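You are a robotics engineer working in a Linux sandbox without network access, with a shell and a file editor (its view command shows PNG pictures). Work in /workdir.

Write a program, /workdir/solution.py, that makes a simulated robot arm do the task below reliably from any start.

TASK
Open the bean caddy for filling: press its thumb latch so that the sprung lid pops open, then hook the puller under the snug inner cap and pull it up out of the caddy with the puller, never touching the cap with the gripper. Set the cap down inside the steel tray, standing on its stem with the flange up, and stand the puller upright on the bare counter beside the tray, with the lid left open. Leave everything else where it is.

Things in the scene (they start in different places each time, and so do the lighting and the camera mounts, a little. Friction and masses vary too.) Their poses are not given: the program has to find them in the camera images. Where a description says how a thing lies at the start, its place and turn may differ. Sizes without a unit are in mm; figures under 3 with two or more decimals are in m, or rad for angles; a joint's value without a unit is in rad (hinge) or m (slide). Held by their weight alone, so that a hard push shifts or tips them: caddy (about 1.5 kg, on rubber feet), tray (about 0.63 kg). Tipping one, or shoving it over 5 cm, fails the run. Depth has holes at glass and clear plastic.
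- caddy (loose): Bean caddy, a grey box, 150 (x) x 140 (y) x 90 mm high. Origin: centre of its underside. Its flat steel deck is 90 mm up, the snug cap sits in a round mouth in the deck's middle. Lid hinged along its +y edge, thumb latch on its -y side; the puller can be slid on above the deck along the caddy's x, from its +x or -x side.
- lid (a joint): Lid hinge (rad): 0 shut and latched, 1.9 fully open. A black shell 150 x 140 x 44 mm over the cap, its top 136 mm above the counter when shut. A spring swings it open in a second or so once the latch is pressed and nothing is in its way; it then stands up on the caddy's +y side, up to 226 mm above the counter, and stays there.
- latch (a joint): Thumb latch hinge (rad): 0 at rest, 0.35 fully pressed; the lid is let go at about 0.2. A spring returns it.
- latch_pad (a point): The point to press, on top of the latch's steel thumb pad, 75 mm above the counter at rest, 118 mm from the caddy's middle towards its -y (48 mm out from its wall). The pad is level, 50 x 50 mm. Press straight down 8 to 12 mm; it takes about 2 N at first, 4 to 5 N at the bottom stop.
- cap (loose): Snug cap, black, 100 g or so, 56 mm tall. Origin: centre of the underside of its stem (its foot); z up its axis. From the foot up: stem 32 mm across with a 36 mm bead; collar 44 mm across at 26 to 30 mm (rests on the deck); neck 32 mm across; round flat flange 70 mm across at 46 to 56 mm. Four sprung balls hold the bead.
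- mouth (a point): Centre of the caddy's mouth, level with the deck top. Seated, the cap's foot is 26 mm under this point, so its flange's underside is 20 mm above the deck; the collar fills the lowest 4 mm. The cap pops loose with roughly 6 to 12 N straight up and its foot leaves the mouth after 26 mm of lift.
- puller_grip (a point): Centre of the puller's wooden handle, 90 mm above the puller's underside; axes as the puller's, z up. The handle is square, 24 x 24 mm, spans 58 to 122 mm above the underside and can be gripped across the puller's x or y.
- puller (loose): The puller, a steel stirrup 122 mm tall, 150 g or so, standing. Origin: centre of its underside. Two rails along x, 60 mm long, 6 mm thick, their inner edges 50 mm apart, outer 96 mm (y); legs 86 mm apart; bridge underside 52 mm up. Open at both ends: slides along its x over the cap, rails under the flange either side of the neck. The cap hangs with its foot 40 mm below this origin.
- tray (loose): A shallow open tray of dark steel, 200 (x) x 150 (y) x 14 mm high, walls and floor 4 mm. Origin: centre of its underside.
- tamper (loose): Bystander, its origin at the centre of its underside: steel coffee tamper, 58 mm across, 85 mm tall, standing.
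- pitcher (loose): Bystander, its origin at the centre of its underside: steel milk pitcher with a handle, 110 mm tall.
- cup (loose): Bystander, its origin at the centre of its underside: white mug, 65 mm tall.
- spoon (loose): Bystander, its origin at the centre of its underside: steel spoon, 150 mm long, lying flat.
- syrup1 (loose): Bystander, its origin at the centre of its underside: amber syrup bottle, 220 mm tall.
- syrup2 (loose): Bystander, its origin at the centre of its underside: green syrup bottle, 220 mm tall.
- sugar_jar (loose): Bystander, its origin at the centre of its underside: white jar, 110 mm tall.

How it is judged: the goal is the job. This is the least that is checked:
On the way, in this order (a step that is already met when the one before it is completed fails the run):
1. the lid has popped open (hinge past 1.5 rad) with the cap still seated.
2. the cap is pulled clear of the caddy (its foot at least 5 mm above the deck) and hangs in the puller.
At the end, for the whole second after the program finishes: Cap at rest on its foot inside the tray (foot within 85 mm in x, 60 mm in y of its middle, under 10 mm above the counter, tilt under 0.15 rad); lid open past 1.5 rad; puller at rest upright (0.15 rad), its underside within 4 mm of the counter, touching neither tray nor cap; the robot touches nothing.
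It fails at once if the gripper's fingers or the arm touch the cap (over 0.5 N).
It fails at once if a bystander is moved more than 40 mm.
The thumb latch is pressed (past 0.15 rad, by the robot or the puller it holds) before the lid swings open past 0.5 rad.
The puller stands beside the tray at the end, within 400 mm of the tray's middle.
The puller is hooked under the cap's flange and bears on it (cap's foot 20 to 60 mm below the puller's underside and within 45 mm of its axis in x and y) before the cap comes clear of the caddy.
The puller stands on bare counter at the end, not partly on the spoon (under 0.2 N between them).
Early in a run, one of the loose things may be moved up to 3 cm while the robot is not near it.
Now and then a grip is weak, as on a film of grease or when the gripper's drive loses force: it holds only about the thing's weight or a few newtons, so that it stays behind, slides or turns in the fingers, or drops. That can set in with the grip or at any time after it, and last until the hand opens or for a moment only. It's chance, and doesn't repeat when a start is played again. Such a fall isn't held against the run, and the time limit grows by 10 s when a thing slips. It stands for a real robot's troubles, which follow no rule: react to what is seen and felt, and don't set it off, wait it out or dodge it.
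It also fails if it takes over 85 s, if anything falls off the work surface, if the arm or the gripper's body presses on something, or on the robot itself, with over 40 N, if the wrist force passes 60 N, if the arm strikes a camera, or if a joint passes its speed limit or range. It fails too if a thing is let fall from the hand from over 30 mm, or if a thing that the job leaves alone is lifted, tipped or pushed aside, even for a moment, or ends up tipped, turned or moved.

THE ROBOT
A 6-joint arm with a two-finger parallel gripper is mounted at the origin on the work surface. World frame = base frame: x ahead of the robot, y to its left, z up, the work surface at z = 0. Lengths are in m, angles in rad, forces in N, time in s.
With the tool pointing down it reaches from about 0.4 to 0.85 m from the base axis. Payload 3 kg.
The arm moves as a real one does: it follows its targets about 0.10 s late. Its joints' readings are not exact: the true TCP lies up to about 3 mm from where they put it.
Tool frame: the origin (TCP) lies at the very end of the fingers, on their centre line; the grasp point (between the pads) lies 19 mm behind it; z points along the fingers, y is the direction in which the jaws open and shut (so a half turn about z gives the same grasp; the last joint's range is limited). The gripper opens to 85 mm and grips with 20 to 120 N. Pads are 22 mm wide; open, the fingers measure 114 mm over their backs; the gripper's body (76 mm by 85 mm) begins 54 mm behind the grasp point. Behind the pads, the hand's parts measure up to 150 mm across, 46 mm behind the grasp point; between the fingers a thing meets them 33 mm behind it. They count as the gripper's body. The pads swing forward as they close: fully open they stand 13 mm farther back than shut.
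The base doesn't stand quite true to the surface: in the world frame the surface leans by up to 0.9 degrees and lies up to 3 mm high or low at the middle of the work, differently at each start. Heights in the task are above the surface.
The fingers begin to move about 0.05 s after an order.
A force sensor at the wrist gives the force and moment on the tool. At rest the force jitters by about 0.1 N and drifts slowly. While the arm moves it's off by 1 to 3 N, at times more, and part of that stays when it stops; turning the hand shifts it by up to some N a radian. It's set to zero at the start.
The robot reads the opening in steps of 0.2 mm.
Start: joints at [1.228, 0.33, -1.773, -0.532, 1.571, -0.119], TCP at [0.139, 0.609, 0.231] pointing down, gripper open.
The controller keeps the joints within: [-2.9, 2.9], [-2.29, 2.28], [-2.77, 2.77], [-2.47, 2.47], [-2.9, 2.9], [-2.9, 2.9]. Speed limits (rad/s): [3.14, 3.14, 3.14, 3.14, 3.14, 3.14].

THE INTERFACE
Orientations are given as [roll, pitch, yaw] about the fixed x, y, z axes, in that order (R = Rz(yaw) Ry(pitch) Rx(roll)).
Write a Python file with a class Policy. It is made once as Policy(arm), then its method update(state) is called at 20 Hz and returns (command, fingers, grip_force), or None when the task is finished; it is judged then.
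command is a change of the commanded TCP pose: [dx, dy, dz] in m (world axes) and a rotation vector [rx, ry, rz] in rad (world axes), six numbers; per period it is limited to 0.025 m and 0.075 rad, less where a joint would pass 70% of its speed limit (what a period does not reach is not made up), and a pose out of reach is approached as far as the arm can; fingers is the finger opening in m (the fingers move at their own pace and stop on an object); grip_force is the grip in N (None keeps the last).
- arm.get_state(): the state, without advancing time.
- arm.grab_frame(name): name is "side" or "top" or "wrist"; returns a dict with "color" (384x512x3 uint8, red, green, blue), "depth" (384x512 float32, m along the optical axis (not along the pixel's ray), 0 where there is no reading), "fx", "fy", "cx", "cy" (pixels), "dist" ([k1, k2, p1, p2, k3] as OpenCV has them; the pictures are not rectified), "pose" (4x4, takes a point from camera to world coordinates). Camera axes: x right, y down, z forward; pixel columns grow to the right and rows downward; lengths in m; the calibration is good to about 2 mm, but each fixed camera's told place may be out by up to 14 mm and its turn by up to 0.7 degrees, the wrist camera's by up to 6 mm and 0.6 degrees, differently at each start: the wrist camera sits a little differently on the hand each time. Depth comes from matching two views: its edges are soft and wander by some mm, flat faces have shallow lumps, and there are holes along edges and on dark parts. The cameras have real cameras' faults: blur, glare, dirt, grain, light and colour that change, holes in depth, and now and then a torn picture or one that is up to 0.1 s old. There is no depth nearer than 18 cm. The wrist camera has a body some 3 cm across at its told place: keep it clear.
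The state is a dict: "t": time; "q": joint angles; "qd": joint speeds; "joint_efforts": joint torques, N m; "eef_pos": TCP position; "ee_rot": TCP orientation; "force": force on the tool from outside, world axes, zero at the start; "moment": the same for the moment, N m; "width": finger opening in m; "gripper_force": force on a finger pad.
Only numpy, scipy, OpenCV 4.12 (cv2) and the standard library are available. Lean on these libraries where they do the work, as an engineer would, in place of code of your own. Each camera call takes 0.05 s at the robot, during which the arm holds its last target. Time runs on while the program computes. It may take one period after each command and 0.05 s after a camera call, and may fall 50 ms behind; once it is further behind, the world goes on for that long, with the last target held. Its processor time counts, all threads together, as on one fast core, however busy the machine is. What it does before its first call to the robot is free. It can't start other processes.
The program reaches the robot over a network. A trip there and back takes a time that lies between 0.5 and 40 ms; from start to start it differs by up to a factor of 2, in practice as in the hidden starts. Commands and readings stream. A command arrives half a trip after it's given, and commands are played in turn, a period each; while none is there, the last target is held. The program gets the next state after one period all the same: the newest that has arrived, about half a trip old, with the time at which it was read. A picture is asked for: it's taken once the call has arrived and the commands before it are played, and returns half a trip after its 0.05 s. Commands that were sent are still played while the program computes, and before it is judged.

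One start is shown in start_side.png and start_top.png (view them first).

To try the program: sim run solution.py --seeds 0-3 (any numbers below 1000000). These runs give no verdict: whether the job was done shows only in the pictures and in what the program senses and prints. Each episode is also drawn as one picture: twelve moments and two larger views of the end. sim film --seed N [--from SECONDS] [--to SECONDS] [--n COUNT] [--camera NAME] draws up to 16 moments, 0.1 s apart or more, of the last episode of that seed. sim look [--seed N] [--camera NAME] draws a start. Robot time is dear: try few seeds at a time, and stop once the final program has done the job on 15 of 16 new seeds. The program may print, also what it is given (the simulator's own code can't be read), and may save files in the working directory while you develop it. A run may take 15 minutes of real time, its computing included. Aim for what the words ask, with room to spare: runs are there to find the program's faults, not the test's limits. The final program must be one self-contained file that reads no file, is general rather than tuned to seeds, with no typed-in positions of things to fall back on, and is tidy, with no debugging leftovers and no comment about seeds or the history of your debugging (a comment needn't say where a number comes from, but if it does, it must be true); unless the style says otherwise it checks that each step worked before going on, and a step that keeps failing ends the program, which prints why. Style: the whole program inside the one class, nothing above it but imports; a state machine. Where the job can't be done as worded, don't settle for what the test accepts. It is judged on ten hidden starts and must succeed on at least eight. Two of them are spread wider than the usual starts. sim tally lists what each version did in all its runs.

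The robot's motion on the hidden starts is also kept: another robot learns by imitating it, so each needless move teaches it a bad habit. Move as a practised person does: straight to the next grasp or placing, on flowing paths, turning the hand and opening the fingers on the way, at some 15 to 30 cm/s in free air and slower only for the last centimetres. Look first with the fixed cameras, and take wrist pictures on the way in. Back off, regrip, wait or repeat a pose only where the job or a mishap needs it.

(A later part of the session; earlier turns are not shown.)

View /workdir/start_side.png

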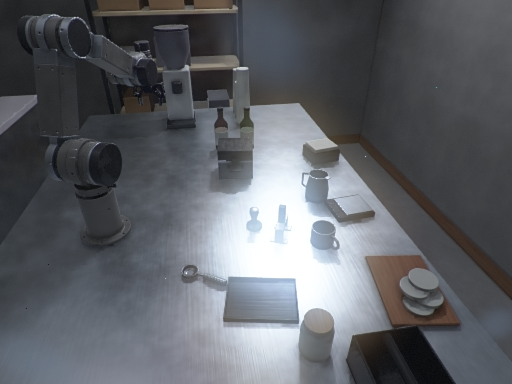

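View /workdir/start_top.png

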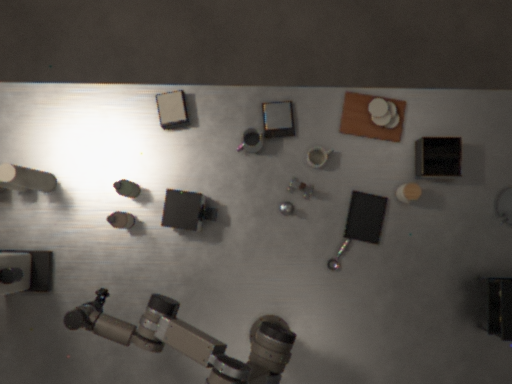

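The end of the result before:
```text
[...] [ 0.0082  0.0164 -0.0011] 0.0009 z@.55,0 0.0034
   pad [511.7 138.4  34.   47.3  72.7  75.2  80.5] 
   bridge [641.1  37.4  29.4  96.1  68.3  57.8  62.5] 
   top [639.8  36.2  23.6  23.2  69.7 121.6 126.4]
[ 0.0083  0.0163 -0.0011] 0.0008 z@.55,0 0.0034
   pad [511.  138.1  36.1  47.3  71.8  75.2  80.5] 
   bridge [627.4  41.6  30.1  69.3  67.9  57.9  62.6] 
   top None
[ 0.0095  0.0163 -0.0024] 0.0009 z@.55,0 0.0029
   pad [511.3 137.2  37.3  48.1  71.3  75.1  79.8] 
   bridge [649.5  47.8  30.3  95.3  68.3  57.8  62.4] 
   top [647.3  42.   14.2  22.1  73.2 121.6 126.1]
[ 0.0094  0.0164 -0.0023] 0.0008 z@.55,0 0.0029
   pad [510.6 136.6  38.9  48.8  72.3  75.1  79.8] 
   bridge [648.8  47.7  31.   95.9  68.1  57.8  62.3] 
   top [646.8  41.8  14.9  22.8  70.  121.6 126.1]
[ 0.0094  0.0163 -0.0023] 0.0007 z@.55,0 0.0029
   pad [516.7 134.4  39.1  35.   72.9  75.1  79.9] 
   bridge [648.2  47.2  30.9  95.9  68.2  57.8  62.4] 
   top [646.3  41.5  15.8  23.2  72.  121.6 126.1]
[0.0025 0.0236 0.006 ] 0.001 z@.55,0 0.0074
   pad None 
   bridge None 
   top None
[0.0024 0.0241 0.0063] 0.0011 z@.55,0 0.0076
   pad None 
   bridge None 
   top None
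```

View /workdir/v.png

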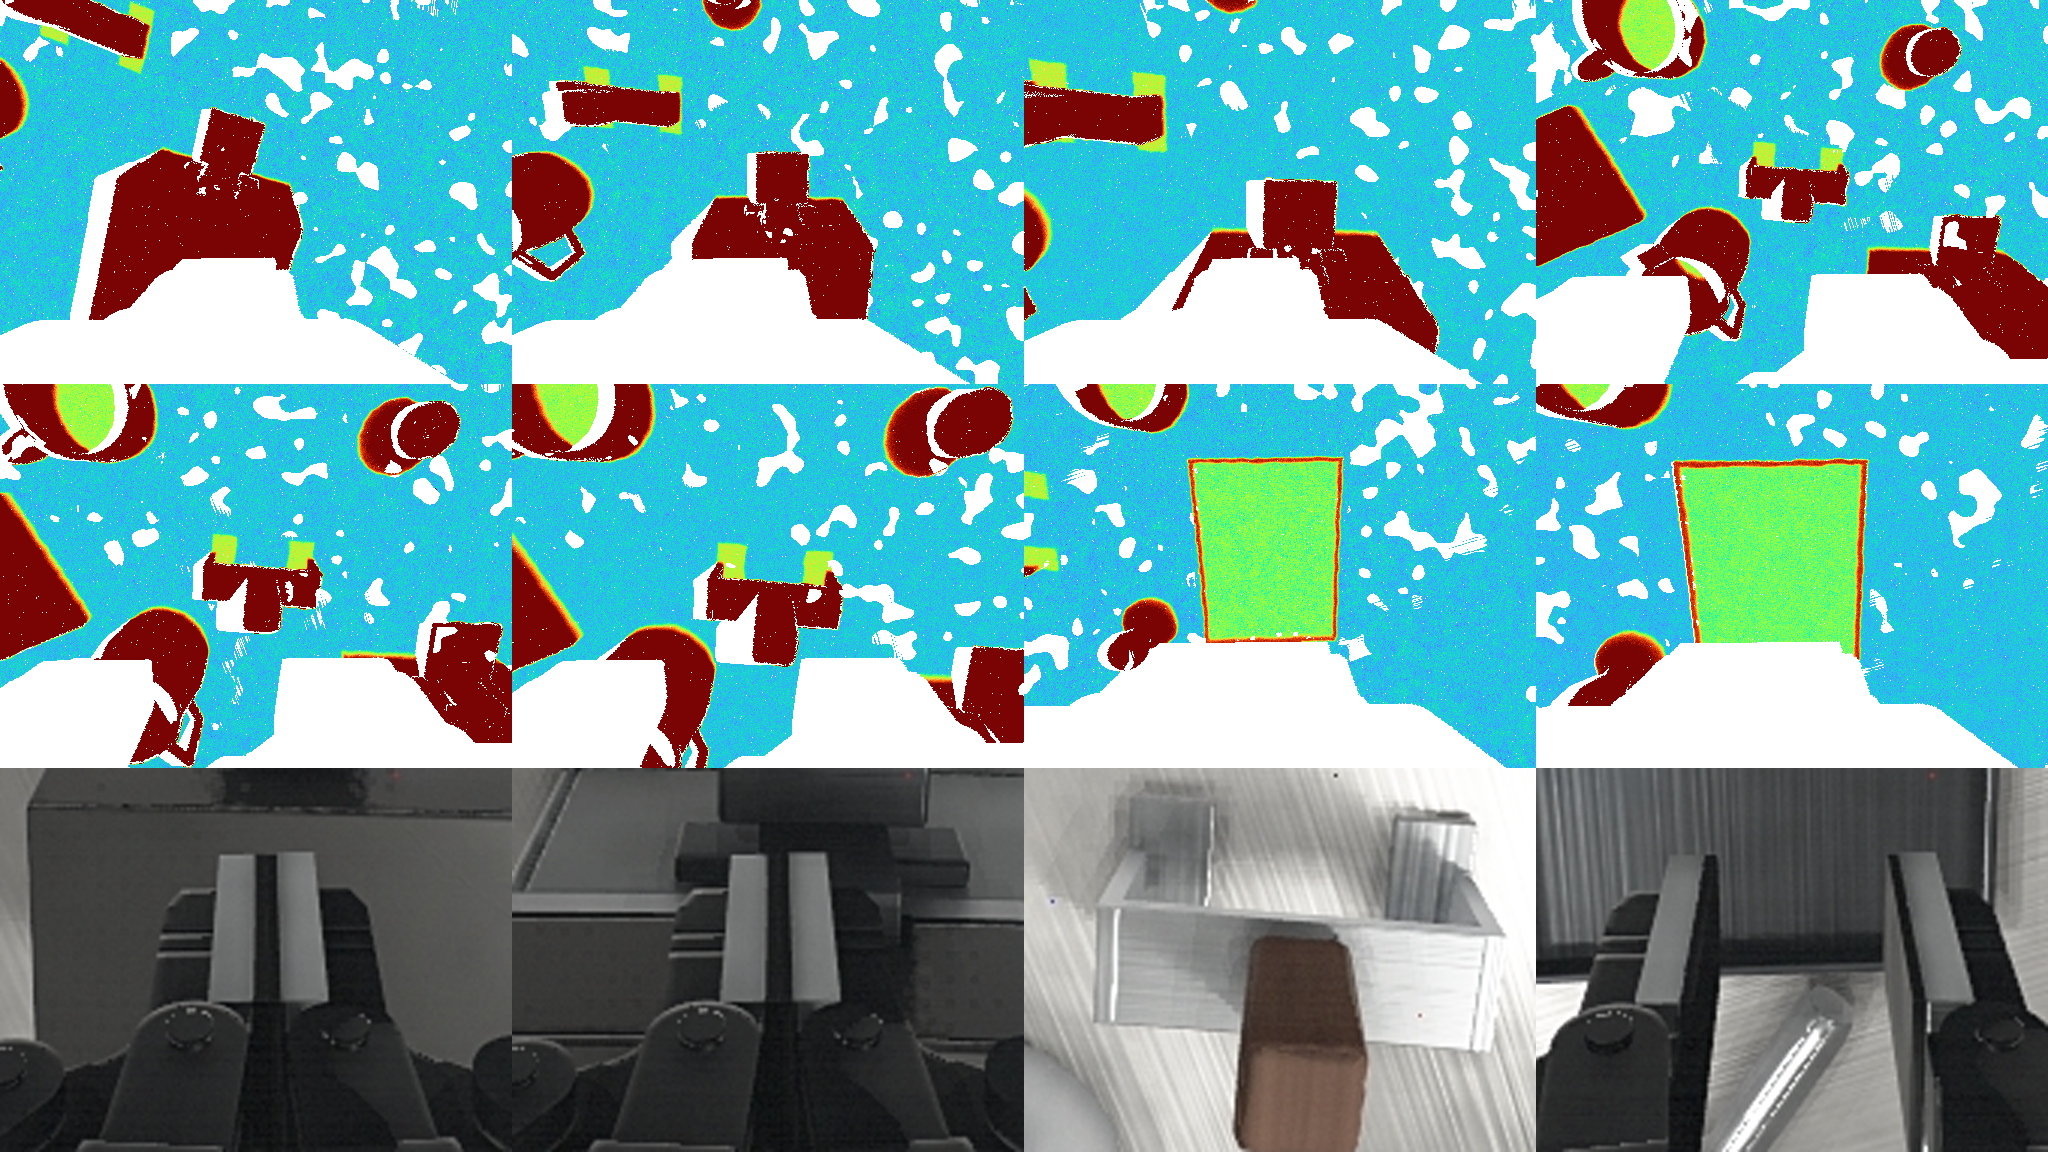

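```bash
cd /workdir; cat > solution.py <<'E'
from collections import Counter
from types import SimpleNamespace

import cv2
import numpy as np
from scipy.spatial.transform import Rotation


class Policy:
    """Opens the bean caddy and moves its cap to the tray with the puller.

    A state machine: each state is a generator that yields once a control period and returns
    the name of the next state. Poses are [x, y, z, yaw], with the hand pointing down. Motion is
    a sum of smooth strokes, so that a move can start, or be corrected, before the last has ended.
    Things are found by matching the outlines of their level faces to slices of the depth pictures.
    """

    PERIOD = 0.05

    # Heights above the counter, or above the thing's own underside.
    LID_TOP, DECK, PAD_TOP = 0.136, 0.090, 0.075
    HANDLE_TOP, BRIDGE_TOP, RAIL_TOP = 0.122, 0.058, 0.006
    TRAY_RIM, TRAY_FLOOR = 0.014, 0.004
    CAP_TOP, CAP_HANG = 0.056, 0.040
    OVER_CLUTTER, OVER_BOTTLES = 0.138, 0.255

    # Level faces as (height, outline); an outline is a list of (x, y, length, width) or (radius,).
    CADDY = ((LID_TOP, [(0, 0, 0.150, 0.140)]), (PAD_TOP, [(0, -0.118, 0.050, 0.050)]))
    RAILS = [(0, 0.0365, 0.060, 0.023), (0, -0.0365, 0.060, 0.023)]
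    PULLER = ((HANDLE_TOP, [(0, 0, 0.024, 0.024)]), (BRIDGE_TOP, [(0, 0, 0.030, 0.096)]))
    FLANGE = [(0.035,)]
    TRAY_WALLS = [(0.098, 0, 0.006, 0.150), (-0.098, 0, 0.006, 0.150),
                  (0, 0.073, 0.200, 0.006), (0, -0.073, 0.200, 0.006)]

    PRESS_AT = (0, -0.122)    # on the pad, in the caddy's frame
    PRESS_DEPTH = 0.010
    GRASP_HEIGHT = 0.079      # fingertips above the puller's underside
    HOOK_DROP = 0.023         # flange top above the puller's underside while the rails slide
    HOOK_RUN = 0.078          # from the cap's axis to where the rails are clear of it
    OPENING, GRIP = 0.060, 80.0
    FAST, BRISK, SLOW, TURN_RATE = 0.28, 0.18, 0.08, 1.4
    REACH = (0.42, 0.80)
    TRIES = 4

    def __init__(self, arm):
        self.arm = arm
        self.states = {name: getattr(self, "_" + name) for name in (
            "survey", "reach_latch", "press_latch", "check_lid", "reach_puller", "grip_puller",
            "lift_puller", "reach_cap", "hook_cap", "pull_cap", "carry_cap", "set_cap",
            "unhook", "park_puller", "let_go", "regrip", "find_dropped")}
        self.state, self.steps = "survey", None
        self.visits = Counter()
        self.lenses = {}
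        self.strokes = []
        self.now = self.command = self.goal = None
        self.fingers = 0.085
        self.mount = None
        self.counter = np.zeros(3)    # z = a x + b y + c, as the wrist camera sees it
        self.caddy = self.puller = self.tray = self.cap = self.spot = None
        self.held = None              # the puller's origin from the TCP, while it is gripped
        self.cap_is = "seated"

    def update(self, state):
        self.now = state
        if self.command is None:
            self.command = self._tcp()
            self.goal = self.command.copy()
        if self.held is not None and state["width"] < 0.015:
            print("The puller has slipped out of the fingers.")
            self.held = None
            self._halt()
            self.state, self.steps = "find_dropped", None
        while True:
            if self.steps is None:
                if self.state in self.states:
                    self.visits[self.state] += 1
                    if self.visits[self.state] > self.TRIES:
                        self.state = self._stop(f"the step '{self.state}' keeps failing")
                if self.state not in self.states:
                    return None
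                self.steps = self.states[self.state]()
            try:
                next(self.steps)
                break
            except StopIteration as result:
                self.state, self.steps = result.value, None
        step = sum((stroke.pop() for stroke in self.strokes), np.zeros(4))
        self.strokes = [stroke for stroke in self.strokes if stroke]
        self.command = self.command + step
        return np.r_[step[:3], 0, 0, step[3]], self.fingers, self.GRIP

    @staticmethod
    def _stop(reason):
        print(f"Stopped: {reason}.")
        return "stopped"

    # ---------------------------------------------------------------- states

    def _survey(self):
        """Finds the caddy, the puller and the tray roughly with the fixed cameras."""
        if self.mount is None:
            hand = np.eye(4)
            hand[:3, :3] = Rotation.from_euler("xyz", self.now["ee_rot"]).as_matrix()
            hand[:3, 3] = self.now["eef_pos"]
            self.mount = np.linalg.inv(self.arm.grab_frame("wrist")["pose"]) @ hand
        view = self._view("top" if self.visits["survey"] % 2 else "side")
        self.counter = view.plane
        if self.caddy is None:
            self.caddy = self._spot_caddy(view)
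        if self.puller is None:
            self.puller = self._spot_puller(view)
        if self.tray is None:
            self.tray = self._spot_tray(view)
        yield
        missing = [name for name in ("caddy", "puller", "tray") if getattr(self, name) is None]
        if missing:
            print("Not found yet:", ", ".join(missing))
            return "survey"
        return "reach_latch"

    def _reach_latch(self):
        """Brings the shut fingers over the thumb pad, the camera on the side away from the lid."""
        self.fingers = 0.0
        self._move(self._over_pad(self.OVER_BOTTLES), self.FAST)
        for near, height in ((0.07, 0.160), (0.02, self.PAD_TOP + 0.014)):
            yield from self._until(near)
            caddy = yield from self._look(self._see_caddy)
            if caddy is None:
                return self._stop("the wrist camera doesn't find the shut caddy")
            self.caddy = caddy
            self._move(self._over_pad(height), self.BRISK)
        yield from self._until(0.002)
        return "press_latch"

    def _press_latch(self):
        """Feels for the pad and presses it a set depth from there."""
        yield from self._wait(0.15)
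        rest = self.now["force"].copy()
        self._shift(dz=-0.028, speed=0.03)
        if (yield from self._push(rest, 1.3, axis=2)):
            self._move(np.r_[self.goal[:2], self._tcp()[2] - self.PRESS_DEPTH, self.goal[3]], 0.03)
            yield from self._push(rest, 7.0, axis=2)
        return "check_lid"

    def _check_lid(self):
        """Rises from the pad and sees that the lid has left the deck."""
        self._move(self._over_pad(0.200), self.BRISK)
        self.fingers = self.OPENING
        yield from self._until(0.03)
        if (yield from self._look(self._see_deck)):
            return "reach_puller"
        print("The lid hasn't opened.")
        return "reach_latch"

    def _reach_puller(self):
        """Comes down over the handle, the jaws across the rails."""
        self.fingers = self.OPENING
        self.puller[3] = self._nearest(self.puller[3], self.caddy[3] - 0.3)
        self._move(self.puller + [0, 0, 0.205, 0], self.FAST)
        for near, height in ((0.05, 0.155), (0.015, self.GRASP_HEIGHT)):
            yield from self._until(near)
            puller = yield from self._look(self._see_puller)
            if puller is None:
                return "find_dropped"
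            self.puller = puller
            self._move(puller + [0, 0, height, 0], self.BRISK)
        yield from self._until(0.002)
        return "grip_puller"

    def _grip_puller(self):
        self.fingers = 0.0
        for _ in range(30):
            yield
            if self.now["gripper_force"] > 0.5 * self.GRIP or self.now["width"] < 0.015:
                break
        if not 0.020 < self.now["width"] < 0.028:
            print("The fingers haven't closed on the handle.")
            return "find_dropped"
        self.held = np.array([0, 0, -self.GRASP_HEIGHT])
        return "lift_puller"

    def _lift_puller(self):
        """Lifts the puller over the clutter and sees that it comes along."""
        self._move(self._hand_for(self._above(self.puller, self.OVER_CLUTTER)), self.BRISK)
        yield from self._until(0.06)
        slid = yield from self._look(self._see_held)
        if slid is None or slid > 0.005:
            return "regrip"
        yield from self._until(0.03)
        return "reach_cap"

    def _reach_cap(self):
        """Lowers the rails in front of the cap, measuring both in the same pictures."""
        self.cap = self._above(self.caddy, self.DECK + 0.030)
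        self._move(self._hand_for(self._at_cap(-self.HOOK_RUN, 0.043)), self.FAST)
        for near, lift in ((0.03, 0.018), (0.008, 0.0)):
            yield from self._until(near)
            cap = yield from self._look(self._see_cap)
            if cap is None:
                return self._stop("the cap isn't in sight")
            self.cap = cap
            self._move(self._hand_for(self._at_cap(-self.HOOK_RUN, lift)), self.SLOW)
        yield from self._until(0.004)
        return "hook_cap"

    def _hook_cap(self):
        """Slides the rails under the flange; backs out if they catch."""
        rest = self.now["force"].copy()
        self._move(self._hand_for(self._at_cap(0)), self.SLOW)
        if (yield from self._push(rest, 6.0)):
            print("The rails have caught on something.")
            self._move(self._hand_for(self._at_cap(-self.HOOK_RUN)), self.SLOW)
            yield from self._until(0.005)
            return "reach_cap"
        return "pull_cap"

    def _pull_cap(self):
        """Pulls straight up and sees that the cap, and not the grip, has given way."""
        self._move(self._hand_for(self._at_cap(0, 0.024)), 0.04)
        yield from self._until(0.002)
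        slid = yield from self._look(self._see_held)
        if slid is None or slid > 0.005:
            self.puller = self._above(self.cap, self.DECK)
            return "regrip"
        self._move(self._hand_for(self._above(self.cap, self.OVER_CLUTTER + self.CAP_HANG)), self.BRISK)
        yield from self._until(0.025)
        if (yield from self._look(self._see_hanging)) is None:
            return self._stop("the cap doesn't hang in the puller")
        self.cap_is = "hanging"
        return "carry_cap"

    def _carry_cap(self):
        """Carries the cap over the tray, looking at the tray and at the counter round it."""
        self.tray[3] = self._nearest(self.tray[3], self.goal[3])
        height = self.OVER_CLUTTER + self.CAP_HANG
        self._move(self._hand_for(self._above(self.tray, height)), self.FAST)
        self.views = []
        yield from self._until(0.16)
        self.views.append(self._view("wrist"))
        yield from self._until(0.02)
        tray = yield from self._look(self._see_tray)
        if tray is None:
            return self._stop("the wrist camera doesn't find the tray")
        self.tray = tray
        self.views.append(self.last)
        return "set_cap"

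    def _set_cap(self):
        """Lowers the cap until it stands and the rails are free of its flange."""
        self.cap = self.tray + [0, 0, self.TRAY_FLOOR + self.CAP_TOP, 0]
        self._move(self._hand_for(self._at_cap(0, 0.025)), self.BRISK)
        yield
        self.spot = self._free_spot(self.views)
        yield from self._until(0.01)
        yield from self._look(self._see_hanging)
        rest = self.now["force"].copy()
        self._move(self._hand_for(self._at_cap(0)), 0.05)
        yield from self._push(rest, 8.0)
        self.cap_is = "placed"
        return "unhook"

    def _unhook(self):
        """Slides the rails out from under the flange and sees that the cap stands."""
        self._move(self._hand_for(self._at_cap(-self.HOOK_RUN)), self.SLOW)
        yield from self._until(0.006)
        self._move(self._hand_for(self._at_cap(-self.HOOK_RUN, self.spot_lift)), self.BRISK)
        yield from self._until(0.015)
        cap = yield from self._look(self._see_cap)
        if cap is None:
            return self._stop("the cap doesn't stand in the tray")
        return "park_puller"

    def _park_puller(self):
        """Stands the puller on the free spot beside the tray."""
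        self._move(self._hand_for(np.r_[self.spot[:2], self.goal[2] + self.held[2], self.spot[3]]), self.BRISK)
        yield from self._until(0.015)
        yield from self._stand(self.spot)
        return "let_go"

    def _let_go(self):
        """Opens the hand, withdraws it and sees that the puller stands."""
        yield from self._release()
        self._move(self.puller + [0, 0, 0.190, 0], self.BRISK)
        yield from self._until(0.005)
        if (yield from self._look(self._see_puller)) is None:
            return self._stop("the puller doesn't stand where it was put")
        print("Done: the lid is open, the cap stands in the tray and the puller beside it.")
        return "done"

    def _regrip(self):
        yield
        return self._stop("regrip")

    def _find_dropped(self):
        yield
        return self._stop("dropped")

    # ---------------------------------------------------------------- shared steps

    def _look(self, see):
        """Takes wrist pictures until `see` finds its thing in one; None after a few."""
        for _ in range(4):
            self.last = self._view("wrist")
            found = see(self.last)
            if found is not None:
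                return found
            yield from self._wait(0.15)
        return None

    def _stand(self, place):
        """Lowers the held puller onto `place` until it is felt to stand."""
        self._move(self._hand_for(place + [0, 0, 0.006, 0]), self.BRISK)
        yield from self._until(0.001)
        yield from self._wait(0.1)
        rest = self.now["force"].copy()
        self._shift(dz=-0.012, speed=0.015)
        yield from self._push(rest, 2.5, axis=2)
        self._move(np.r_[self.goal[:2], self._tcp()[2], self.goal[3]], self.SLOW)
        self.puller = place.copy()

    def _release(self):
        self.held = None
        self.fingers = self.OPENING
        for _ in range(20):
            yield
            if self.now["width"] > 0.038:
                break

    # ---------------------------------------------------------------- motion

    def _tcp(self):
        return np.r_[self.now["eef_pos"], self.now["ee_rot"][2]]

    def _move(self, goal, speed):
        """Adds a smooth stroke from the present goal to a new one."""
        change = goal - self.goal
        cruise = max(np.linalg.norm(change[:3]) / speed, abs(change[3]) / self.TURN_RATE)
        ramp = np.clip(0.1 + 1.2 * speed, 0.1, 0.45)
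        profile = np.convolve(np.ones(max(2, round(cruise / self.PERIOD))),
                              np.hanning(round(ramp / self.PERIOD) + 2)[1:-1])
        self.strokes.append([change * share for share in profile / profile.sum()])
        self.goal = np.array(goal, float)

    def _shift(self, dz, speed):
        self._move(self.goal + [0, 0, dz, 0], speed)

    def _halt(self):
        self.strokes = []
        self.goal = self.command.copy()

    def _until(self, distance):
        """Waits until the command is within `distance` of the goal; a radian counts as 0.1 m."""
        while np.linalg.norm((self.goal - self.command) * [1, 1, 1, 0.1]) > distance:
            yield

    def _wait(self, seconds):
        for _ in range(round(seconds / self.PERIOD)):
            yield

    def _push(self, rest, limit, axis=None):
        """Plays the strokes out; halts and returns True once the force is `limit` over `rest`."""
        lag = 2
        while self.strokes or lag > 0:
            lag -= not self.strokes
            yield
            force = self.now["force"] - rest
            if (np.linalg.norm(force) if axis is None else force[axis]) > limit:
                self._halt()
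                return True
        return False

    # ---------------------------------------------------------------- geometry

    @staticmethod
    def _turned(vector, yaw):
        cos, sin = np.cos(yaw), np.sin(yaw)
        return np.array([cos * vector[0] - sin * vector[1], sin * vector[0] + cos * vector[1]])

    @staticmethod
    def _nearest(yaw, wanted, symmetry=np.pi):
        """The equivalent of `yaw` that is closest to `wanted`."""
        return yaw + symmetry * np.round((wanted - yaw) / symmetry)

    def _above(self, pose, height):
        """`pose`, moved to `height` above the counter."""
        return np.r_[pose[:2], self.counter @ [pose[0], pose[1], 1] + height, pose[3]]

    def _over_pad(self, height):
        pad = self.caddy[:2] + self._turned(self.PRESS_AT, self.caddy[3])
        return self._above(np.r_[pad, 0, self.caddy[3] - np.pi / 2], height)

    def _at_cap(self, along, lift=0.0):
        """The puller's pose with its rails level with the cap's neck, `along` its x from the cap."""
        return self.cap + np.r_[self._turned((along, 0), self.cap[3]), lift - self.HOOK_DROP, 0]

    def _hand_for(self, puller):
        """The hand's pose that puts the held puller at `puller`."""
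        return puller - np.r_[self._turned(self.held, puller[3]), self.held[2], 0]

    # ---------------------------------------------------------------- perception

    def _view(self, camera):
        """A rectified picture with each pixel's world point and its height above the counter."""
        frame = self.arm.grab_frame(camera)
        if camera not in self.lenses:
            matrix = np.array([[frame["fx"], 0, frame["cx"]], [0, frame["fy"], frame["cy"]], [0, 0, 1]])
            rows, columns = frame["depth"].shape
            maps = cv2.initUndistortRectifyMap(matrix, np.asarray(frame["dist"]), None, matrix,
                                               (columns, rows), cv2.CV_32FC1)
            pixels = np.dstack([*np.meshgrid(np.arange(columns), np.arange(rows)), np.ones((rows, columns))])
            self.lenses[camera] = matrix, maps, np.float32(pixels @ np.linalg.inv(matrix).T)
        matrix, maps, rays = self.lenses[camera]
        pose = np.asarray(frame["pose"])
        depth = cv2.remap(cv2.medianBlur(frame["depth"], 3), *maps, cv2.INTER_NEAREST)
        depth[depth <= 0] = np.nan
        points = cv2.transform(rays * depth[..., None], pose[:3])
        plane = self._fit_counter(points, 0.002 if camera == "wrist" else 0.008)
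        view = SimpleNamespace(points=points, plane=plane, project=matrix @ np.linalg.inv(pose)[:3],
                               height=cv2.transform(points, np.array([[-plane[0], -plane[1], 1, -plane[2]]])))
        if camera == "wrist":
            self.counter = plane
            hand = pose @ self.mount
            view.hand = np.r_[hand[:3, 3], self._nearest(np.arctan2(hand[1, 0], hand[0, 0]), self.goal[3], 2 * np.pi)]
        else:
            view.grey = cv2.remap(cv2.cvtColor(frame["color"], cv2.COLOR_RGB2GRAY), *maps, cv2.INTER_LINEAR)
        return view

    def _fit_counter(self, points, noise):
        sample = points[::6, ::6].reshape(-1, 3).astype(float)
        sample = sample[(np.abs(sample[:, 2]) < 0.05) & (np.hypot(sample[:, 0] - 0.5, sample[:, 1]) < 0.7)]
        if len(sample) < 150:
            return self.counter
        design = np.c_[sample[:, :2], np.ones(len(sample))]
        plane = self.counter + [0, 0, np.percentile(sample[:, 2] - design @ self.counter, 35)]
        for band in (0.015, 0.008, noise + 0.002, noise, noise):
            near = np.abs(sample[:, 2] - design @ plane) < band
            if near.sum() < 100:
                return self.counter
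            plane = np.linalg.lstsq(design[near], sample[near, 2], rcond=None)[0]
        return plane

    @staticmethod
    def _from_above(view, image, height, corner, size, cell):
        """`image` mapped onto a level grid `height` above the counter; columns are x, rows y."""
        grid = np.array([[cell, 0, corner[0]], [0, cell, corner[1]], [0, 0, 1]])
        level = np.array([[1, 0, 0], [0, 1, 0], view.plane + [0, 0, height], [0, 0, 1]])
        return cv2.warpPerspective(image, view.project @ level @ grid, size,
                                   flags=cv2.INTER_LINEAR | cv2.WARP_INVERSE_MAP)

    @staticmethod
    def _outline_distance(outline, yaw, half, cell):
        """Signed distance to a turned outline, on a square grid of 2 half + 1 cells."""
        x, y = np.meshgrid(*[np.arange(-half, half + 1, dtype=np.float32) * cell] * 2)
        cos, sin = float(np.cos(yaw)), float(np.sin(yaw))
        u, v = cos * x + sin * y, cos * y - sin * x
        return np.min([np.hypot(u, v) - part[0] if len(part) == 1 else
                       np.maximum(np.abs(u - part[0]) - part[2] / 2, np.abs(v - part[1]) - part[3] / 2)
                       for part in outline], axis=0)

    def _match(self, view, faces, centre, spread, yaws, cell, tolerance, rim):
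        """The pose within `spread` of `centre` at which the faces fit best, and its score (1 at most).

        A slice is +1 where the picture shows a surface at the face's height, -1 where it shows
        something lower and 0 where it can't tell. A face should give +1 within `rim` inside its
        outline and -1 within `rim` outside it.
        """
        steps = np.ceil(np.broadcast_to(spread, 2) / cell).astype(int)
        scores = np.zeros((len(yaws), 2 * steps[1] + 1, 2 * steps[0] + 1), np.float32)
        for height, outline in faces:
            extent = max(part[0] if len(part) == 1 else
                         np.hypot(abs(part[0]) + part[2] / 2, abs(part[1]) + part[3] / 2) for part in outline)
            half = int((extent + rim) / cell) + 1
            evidence = np.float32(np.abs(view.height - height) < tolerance) - (view.height < height - tolerance)
            layer = self._from_above(view, evidence, height, np.asarray(centre[:2]) - (steps + half) * cell,
                                     tuple(2 * (steps + half) + 1), cell)
            for score, yaw in zip(scores, yaws):
                distance = self._outline_distance(outline, yaw, half, cell)
                template = np.float32(np.clip(-distance / cell, -1, 1) * (np.abs(distance) < rim))
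                inside, outside = np.maximum(template, 0), np.minimum(template, 0)
                template = inside / inside.sum() - outside / outside.sum()
                score += cv2.matchTemplate(layer, template, cv2.TM_CCORR) / (2 * len(faces))
        turn, row, column = np.unravel_index(scores.argmax(), scores.shape)
        yaw = yaws[turn]
        if 0 < turn < len(yaws) - 1:
            before, best, after = scores[turn - 1:turn + 2].max(axis=(1, 2))
            yaw += (yaws[1] - yaws[0]) * (after - before) / (2 * (2 * best - before - after) + 1e-9)
        x, y = np.asarray(centre[:2]) + (np.array([column, row]) - steps) * cell
        return np.array([x, y, view.plane @ [x, y, 1], yaw]), float(scores.max())

    @staticmethod
    def _level(view, centre, radius, low, high):
        """The height of the largest level face near `centre` between `low` and `high`, or None."""
        points, heights = view.points[::2, ::2], view.height[::2, ::2]
        heights = heights[(np.hypot(points[..., 0] - centre[0], points[..., 1] - centre[1]) < radius)
                          & (heights > low) & (heights < high)]
        if len(heights) < 25:
            return None
        counts, edges = np.histogram(heights, np.arange(low, high + 0.002, 0.001))
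        peak = edges[np.convolve(counts, np.ones(3), "same").argmax()] + 0.0005
        return float(np.median(heights[np.abs(heights - peak) < 0.002]))

    WORKSPACE = ((0.55, 0.0), (0.30, 0.55))    # centre and half size of the area searched

    def _spot_caddy(self, view):
        lid = ((self.LID_TOP, [(0, 0, 0.145, 0.145)]),)
        box, _ = self._match(view, lid, *self.WORKSPACE, np.arange(-4, 4) * np.pi / 16, 0.006, 0.018, 0.03)
        pose, score = self._match(view, self.CADDY, box, 0.012, box[3] + np.arange(-2, 2) * np.pi / 2,
                                  0.004, 0.015, 0.016)
        pose[3] = self._nearest(box[3], pose[3], np.pi / 2)
        self.dbg("spot_caddy", pose, score)
        return pose if score > 0.4 else None

    def _spot_puller(self, view):
        pose, score = self._match(view, self.PULLER, *self.WORKSPACE, np.arange(-7, 8) * np.pi / 12,
                                  0.004, 0.022, 0.012)
        self.dbg("spot_puller", pose, score)
        return pose if score > 0.45 else None

    def _spot_tray(self, view):
        """The flat rectangle of the tray's size that is darker than the counter along all four sides."""
        cell, half = 0.005, 29
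        centre, spread = map(np.array, self.WORKSPACE)
        steps = np.round(spread / cell).astype(int)
        grid = centre - (steps + half) * cell, tuple(2 * (steps + half) + 1), cell
        shade = self._from_above(view, np.log(np.float32(view.grey) + 10), 0.007, *grid)
        raised = self._from_above(view, np.float32(view.height > 0.025), 0.007, *grid)
        sides = ((0.1, 0, 0.012, 0.13), (-0.1, 0, 0.012, 0.13), (0, 0.075, 0.18, 0.012), (0, -0.075, 0.18, 0.012))
        best = (0.0, None)
        for yaw in np.arange(-8, 8) * np.pi / 16:
            contrasts = []
            for x, y, length, width in sides:
                step = 0.012 * np.sign([x, y])
                outer, inner = (np.float32(self._outline_distance(
                    [(x + sign * step[0], y + sign * step[1], length, width)], yaw, half, cell) < 0)
                    for sign in (1, -1))
                contrasts.append(cv2.matchTemplate(shade, outer / outer.sum() - inner / inner.sum(), cv2.TM_CCORR))
            scores = np.min(contrasts, axis=0) + 0.25 * np.mean(contrasts, axis=0)
            scores[cv2.blur(raised, (25, 25))[half:-half, half:-half] > 0.1] = 0
            _, score, _, place = cv2.minMaxLoc(scores)
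            if score > best[0]:
                x, y = centre + (np.array(place) - steps) * cell
                best = (score, np.array([x, y, view.plane @ [x, y, 1], yaw]))
        self.dbg("spot_tray", best[1], best[0])
        return best[1] if best[0] > 0.12 else None

    def _see_caddy(self, view):
        pose, score = self._match(view, self.CADDY, self.caddy, 0.07, self.caddy[3] + np.arange(-3, 4) * 0.07,
                                  0.0025, 0.005, 0.008)
        self.dbg("see_caddy", pose, score)
        return pose if score > 0.25 else None

    def _see_deck(self, view):
        """True if the front of the bare deck shows, which the shut lid hides."""
        front = self.caddy[:2] + self._turned((0, -0.045), self.caddy[3])
        window = self._outline_distance([(0, 0, 0.13, 0.03)], self.caddy[3], 16, 0.005) < 0
        bare = self._from_above(view, np.float32(np.abs(view.height - self.DECK) < 0.004), self.DECK,
                                front - 0.08, (33, 33), 0.005)
        self.dbg("see_deck", None, bare[window].mean())
        return True if bare[window].mean() > 0.1 else None

    def _see_puller(self, view):
        rough, _ = self._match(view, self.PULLER, self.puller, 0.07, self.puller[3] + np.arange(-2, 3) * 0.2,
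                               0.003, 0.005, 0.009)
        pose, score = self._match(view, self.PULLER, rough, 0.005, rough[3] + np.arange(-2, 3) * 0.05,
                                  0.001, 0.004, 0.005)
        self.dbg("see_puller", pose, score)
        return pose if score > 0.45 else None

    def _see_held(self, view):
        """Measures the rails' place in the hand; returns how far they have slid down since last time."""
        hand = view.hand
        ends = hand[:2] + self._turned((0.02, 0), hand[3])
        expected = hand[2] + self.held[2] - view.plane @ [hand[0], hand[1], 1] + self.RAIL_TOP
        best = (0.0, None)
        for side in (-0.04, 0.04):
            height = self._level(view, ends + self._turned((0, side), hand[3]), 0.02, expected - 0.008, expected + 0.006)
            if height is None:
                continue
            pose, score = self._match(view, ((height, self.RAILS),), hand, 0.02, [hand[3]], 0.001, 0.003, 0.005)
            if score > best[0]:
                best = (score, pose + [0, 0, height - self.RAIL_TOP, 0])
        if best[0] < 0.15:
            self.dbg("see_held", None, best[0])
            return None
        offset = best[1] - hand
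        held = np.r_[self._turned(offset, -hand[3]), offset[2]]
        slid, self.held = self.held[2] - held[2], held
        self.dbg("see_held", held, best[0])
        return slid

    def _see_flange(self, view, near, spread):
        """The centre of the top of the cap's flange, close to `near`."""
        expected = near[2] - view.plane @ [near[0], near[1], 1]
        height = self._level(view, near, 0.03 + spread, expected - 0.015, expected + 0.015)
        if height is None:
            return None
        pose, score = self._match(view, ((height, self.FLANGE),), near, spread, [near[3]], 0.001, 0.003, 0.006)
        self.dbg("see_flange", pose + [0, 0, height, 0], score)
        return pose + [0, 0, height, 0] if score > 0.15 else None

    def _see_cap(self, view):
        if self._see_held(view) is None:
            return None
        return self._see_flange(view, self.cap, 0.03)

    def _see_hanging(self, view):
        if self._see_held(view) is None:
            return None
        puller = view.hand + np.r_[self._turned(self.held, view.hand[3]), self.held[2], 0]
        cap = self._see_flange(view, puller + [0, 0, self.CAP_TOP - self.CAP_HANG + 0.01, 0], 0.015)
        if cap is not None:
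            self.dbg("hang", np.r_[self._turned(cap - puller, -cap[3]), cap[2] - puller[2]], 0)
        return cap

    def _see_tray(self, view):
        faces = ((self.TRAY_RIM - 0.002, self.TRAY_WALLS),)
        pose, score = self._match(view, faces, self.tray, 0.075, self.tray[3] + np.arange(-4, 5) * 0.05,
                                  0.003, 0.005, 0.010)
        self.dbg("see_tray", pose, score)
        return pose if score > 0.35 else None

    def _free_spot(self, views):
        """The pose on bare counter, seen in `views`, that is handiest for the puller leaving the cap."""
        cell, half = 0.005, 70
        size, corner = 2 * half + 1, self.tray[:2] - half * cell
        bare, tops = np.zeros((size, size), bool), np.zeros((size, size), np.float32)
        for view in views:
            heights = cv2.medianBlur(np.nan_to_num(view.height, nan=-1.0), 5)
            bare |= self._from_above(view, np.float32(np.abs(heights) < 0.002), 0, corner, (size, size), cell) > 0.5
            points, heights = view.points[::2, ::2, :2], heights[::2, ::2]
            in_hand = (np.linalg.norm(points - view.hand[:2], axis=2) < 0.08) & (heights > 0.125)
            raised = (heights > 0.0025) & ~in_hand & np.isfinite(points[..., 0])
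            cells = np.round((points[raised] - corner) / cell).astype(int)
            inside = ((cells >= 0) & (cells < size)).all(axis=1)
            np.maximum.at(tops, (cells[inside, 1], cells[inside, 0]), heights[raised][inside])
        unseen = cv2.morphologyEx(np.uint8(~bare), cv2.MORPH_OPEN, np.ones((5, 5), np.uint8)) > 0
        tray = self._outline_distance([(0, 0, 0.2, 0.15)], self.tray[3], half, cell)
        room = cv2.distanceTransform(np.uint8(~(unseen | (tops > 0) | (tray < 0))), cv2.DIST_L2, 5) * cell
        x, y = np.meshgrid(corner[0] + cell * np.arange(size), corner[1] + cell * np.arange(size))
        start = self._at_cap(-self.HOOK_RUN)
        travel = np.hypot(x - start[0], y - start[1]) + tray
        travel[(np.hypot(x, y) < self.REACH[0]) | (np.hypot(x, y) > self.REACH[1])] = np.inf
        best = (np.inf, None)
        for turn in (0, -np.pi / 4, np.pi / 4, np.pi / 2):
            footprint = np.uint8(self._outline_distance([(0, 0, 0.06, 0.096)], start[3] + turn, 12, cell) < 0)
            gap = cv2.erode(room, footprint, borderValue=0)
            cost = np.where(gap > 0.015, travel + 0.04 * abs(turn) + 6 * np.maximum(0.035 - gap, 0), np.inf)
            index = np.unravel_index(cost.argmin(), cost.shape)
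            if cost[index] < best[0]:
                best = (cost[index], np.array([x[index], y[index], 0, start[3] + turn]))
        self.dbg_map = (room, tops, corner, best)
        if best[1] is None:
            return None
        spot = self._above(best[1], 0)
        path = cv2.line(np.zeros((size, size), np.uint8), *[tuple(map(int, (end[:2] - corner) / cell))
                                                            for end in (start, spot)], 1, round(0.14 / cell))
        self.spot_lift = max(tops[path > 0].max(), self.TRAY_FLOOR + self.CAP_TOP) + 0.02 - 0.037
        self.dbg("spot", spot, best[0])
        return spot

    def dbg(self, *a):
        pass
E
cat > off.py <<'E'
import numpy as np,pickle,time,cv2,glob,sys
from solution import Policy
np.set_printoptions(precision=4,suppress=True,linewidth=200)
class A:
    def grab_frame(s,n): return s.f
class P(Policy):
    def dbg(s,n,p,sc): print('   ',n,p,round(float(sc),3),'%.0fms'%((time.time()-s.t)*1e3)); s.t=time.time()
if __name__=='__main__':
  cv2.setNumThreads(1)
  for s in range(6):
    d=pickle.load(open(f'data/s{s}.pkl','rb'))
    for n in('top','side'):
        a=A();p=P(a);a.f=d[n][0];p.t=time.time();v=p._view(n);print(s,n,v.plane,'%.0fms'%((time.time()-p.t)*1e3));p.t=time.time()
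        p._spot_caddy(v);p._spot_puller(v);p._spot_tray(v)
  f=d['top'][0]
  for s in range(24):
    a=A();p=P(a);f=dict(f);f['color']=cv2.imread(f'pics/look_{s+2}.png')[...,::-1].copy();a.f=f;v=p._view('top');v.height[:]=0;p.t=time.time();p._spot_tray(v)
E
python3 off.py
```

```text
0 top [-0.003   0.0094  0.0123] 47ms
    spot_caddy [ 0.556   0.25    0.0129 -0.3623] 0.639 31ms
    spot_puller [ 0.646   0.032   0.0106 -1.8326] 0.769 39ms
    spot_tray [ 0.54   -0.18    0.0089 -0.3927] 1.062 93ms
0 side [-0.0095  0.0138  0.0039] 18ms
    spot_caddy [ 0.546   0.228   0.0018 -0.3915] 0.46 17ms
    spot_puller [ 0.63    0.02   -0.0018  1.1057] 0.666 34ms
    spot_tray [ 0.54   -0.185  -0.0038 -0.1963] 0.669 92ms
1 top [-0.0159  0.0092  0.0112] 28ms
    spot_caddy [0.628  0.238  0.0034 0.2965] 0.754 16ms
    spot_puller [ 0.526  -0.072   0.0022  0.3066] 0.685 35ms
    spot_tray [ 0.595  -0.26   -0.0006  0.    ] 0.989 90ms
1 side [-0.0164 -0.003   0.0012] 23ms
    spot_caddy [ 0.642  0.198 -0.01   0.313] 0.438 14ms
    spot_puller [ 0.538  -0.132  -0.0073  0.3468] 0.631 29ms
    spot_tray [ 0.61   -0.3    -0.0079  0.    ] 0.617 96ms
2 top [0.0062 0.0125 0.0072] 27ms
    spot_caddy [ 0.604   0.15    0.0129 -0.0288] 0.733 14ms
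    spot_puller [ 0.57   -0.132   0.0091 -0.2857] 0.725 27ms
    spot_tray [ 0.545  -0.445   0.005  -0.1963] 1.241 71ms
2 side [ 0.0123  0.0146 -0.0036] 19ms
    spot_caddy [ 0.602   0.144   0.0059 -0.0293] 0.568 13ms
    spot_puller [ 0.558  -0.152   0.0011 -0.3089] 0.782 27ms
    spot_tray [ 0.545  -0.445  -0.0034 -0.1963] 0.596 91ms
3 top [ 0.0133 -0.0049 -0.0023] 26ms
    spot_caddy [0.622  0.244  0.0047 0.0492] 0.631 15ms
    spot_puller [ 0.514  -0.108   0.005  -0.3413] 0.781 32ms
    spot_tray [ 0.55   -0.375   0.0068  0.    ] 1.153 75ms
3 side [ 0.0187 -0.0075 -0.024 ] 23ms
    spot_caddy [ 0.636   0.24   -0.0139  0.0096] 0.402 14ms
    spot_puller [ 0.514  -0.116  -0.0135 -0.3773] 0.761 29ms
    spot_tray [ 0.565  -0.355  -0.0108  0.1963] 0.51 78ms
4 top [-0.0119 -0.0021  0.0008] 16ms
    spot_caddy [ 0.602   0.214  -0.0069 -0.3484] 0.675 26ms
    spot_puller [ 0.422   0.04   -0.0044  0.2704] 0.719 55ms
    spot_tray [ 0.515 -0.195 -0.005  0.   ] 0.948 96ms
4 side [-0.0137  0.0028  0.0091] 12ms
    spot_caddy [ 0.594   0.192   0.0016 -0.2181] 0.387 18ms
    spot_puller [ 0.434  -0.004   0.0032  0.2122] 0.67 37ms
    spot_tray [ 0.52   -0.205   0.0015  0.    ] 0.881 102ms
5 top [-0.0018  0.0134 -0.0011] 14ms
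    spot_caddy [ 0.676   0.142  -0.0004  0.1461] 0.652 19ms
    spot_puller [ 0.522  -0.04   -0.0026  0.7278] 0.798 33ms
    spot_tray [ 0.555  -0.435  -0.0079 -0.1963] 1.142 101ms
5 side [0.0035 0.0186 0.0053] 15ms
    spot_caddy [0.672  0.138  0.0102 0.1139] 0.483 19ms
    spot_puller [ 0.518  -0.048   0.0062  0.8965] 0.605 38ms
    spot_tray [ 0.555  -0.435  -0.0009  0.    ] 0.764 101ms
    spot_tray [ 0.525  -0.18   -0.0044 -0.3927] 1.076 97ms
    spot_tray [ 0.595 -0.29  -0.006  0.   ] 1.022 77ms
    spot_tray [ 0.5    -0.44   -0.0079 -0.1963] 1.234 97ms
    spot_tray [ 0.545  -0.385  -0.0072  0.    ] 1.132 103ms
    spot_tray [ 0.5    -0.215  -0.0049  0.    ] 0.975 101ms
    spot_tray [ 0.555  -0.435  -0.0079 -0.1963] 1.152 103ms
    spot_tray [ 0.625  -0.235  -0.0054  0.1963] 1.171 111ms
    spot_tray [ 0.51   -0.425  -0.0077 -0.1963] 1.216 94ms
    spot_tray [ 0.54   -0.365  -0.0069 -0.1963] 1.186 100ms
    spot_tray [ 0.55   -0.28   -0.0058 -0.1963] 1.173 102ms
    spot_tray [ 0.49   -0.345  -0.0066  0.    ] 1.103 83ms
    spot_tray [ 0.535  -0.42   -0.0077  0.    ] 0.776 84ms
    spot_tray [ 0.57   -0.205  -0.0049  0.    ] 1.176 89ms
    spot_tray [ 0.53   -0.27   -0.0057  0.1963] 1.143 94ms
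    spot_tray [ 0.5    -0.265  -0.0055 -0.3927] 0.835 91ms
    spot_tray [ 0.505  -0.31   -0.0061  0.1963] 0.979 94ms
    spot_tray [ 0.505  -0.26   -0.0055  0.    ] 1.079 106ms
    spot_tray [ 0.53   -0.35   -0.0067  0.    ] 0.757 105ms
    spot_tray [ 0.435  -0.45   -0.0079  0.    ] 1.003 120ms
    spot_tray [ 0.465  -0.275  -0.0056 -0.1963] 0.949 110ms
    spot_tray [ 0.555  -0.275  -0.0058 -0.1963] 1.194 104ms
    spot_tray [ 0.46   -0.4    -0.0073  0.    ] 1.117 103ms
    spot_tray [ 0.47   -0.325  -0.0063  0.    ] 0.646 108ms
    spot_tray [0.595  0.19   0.0004 1.1781] 0.549 103ms
```

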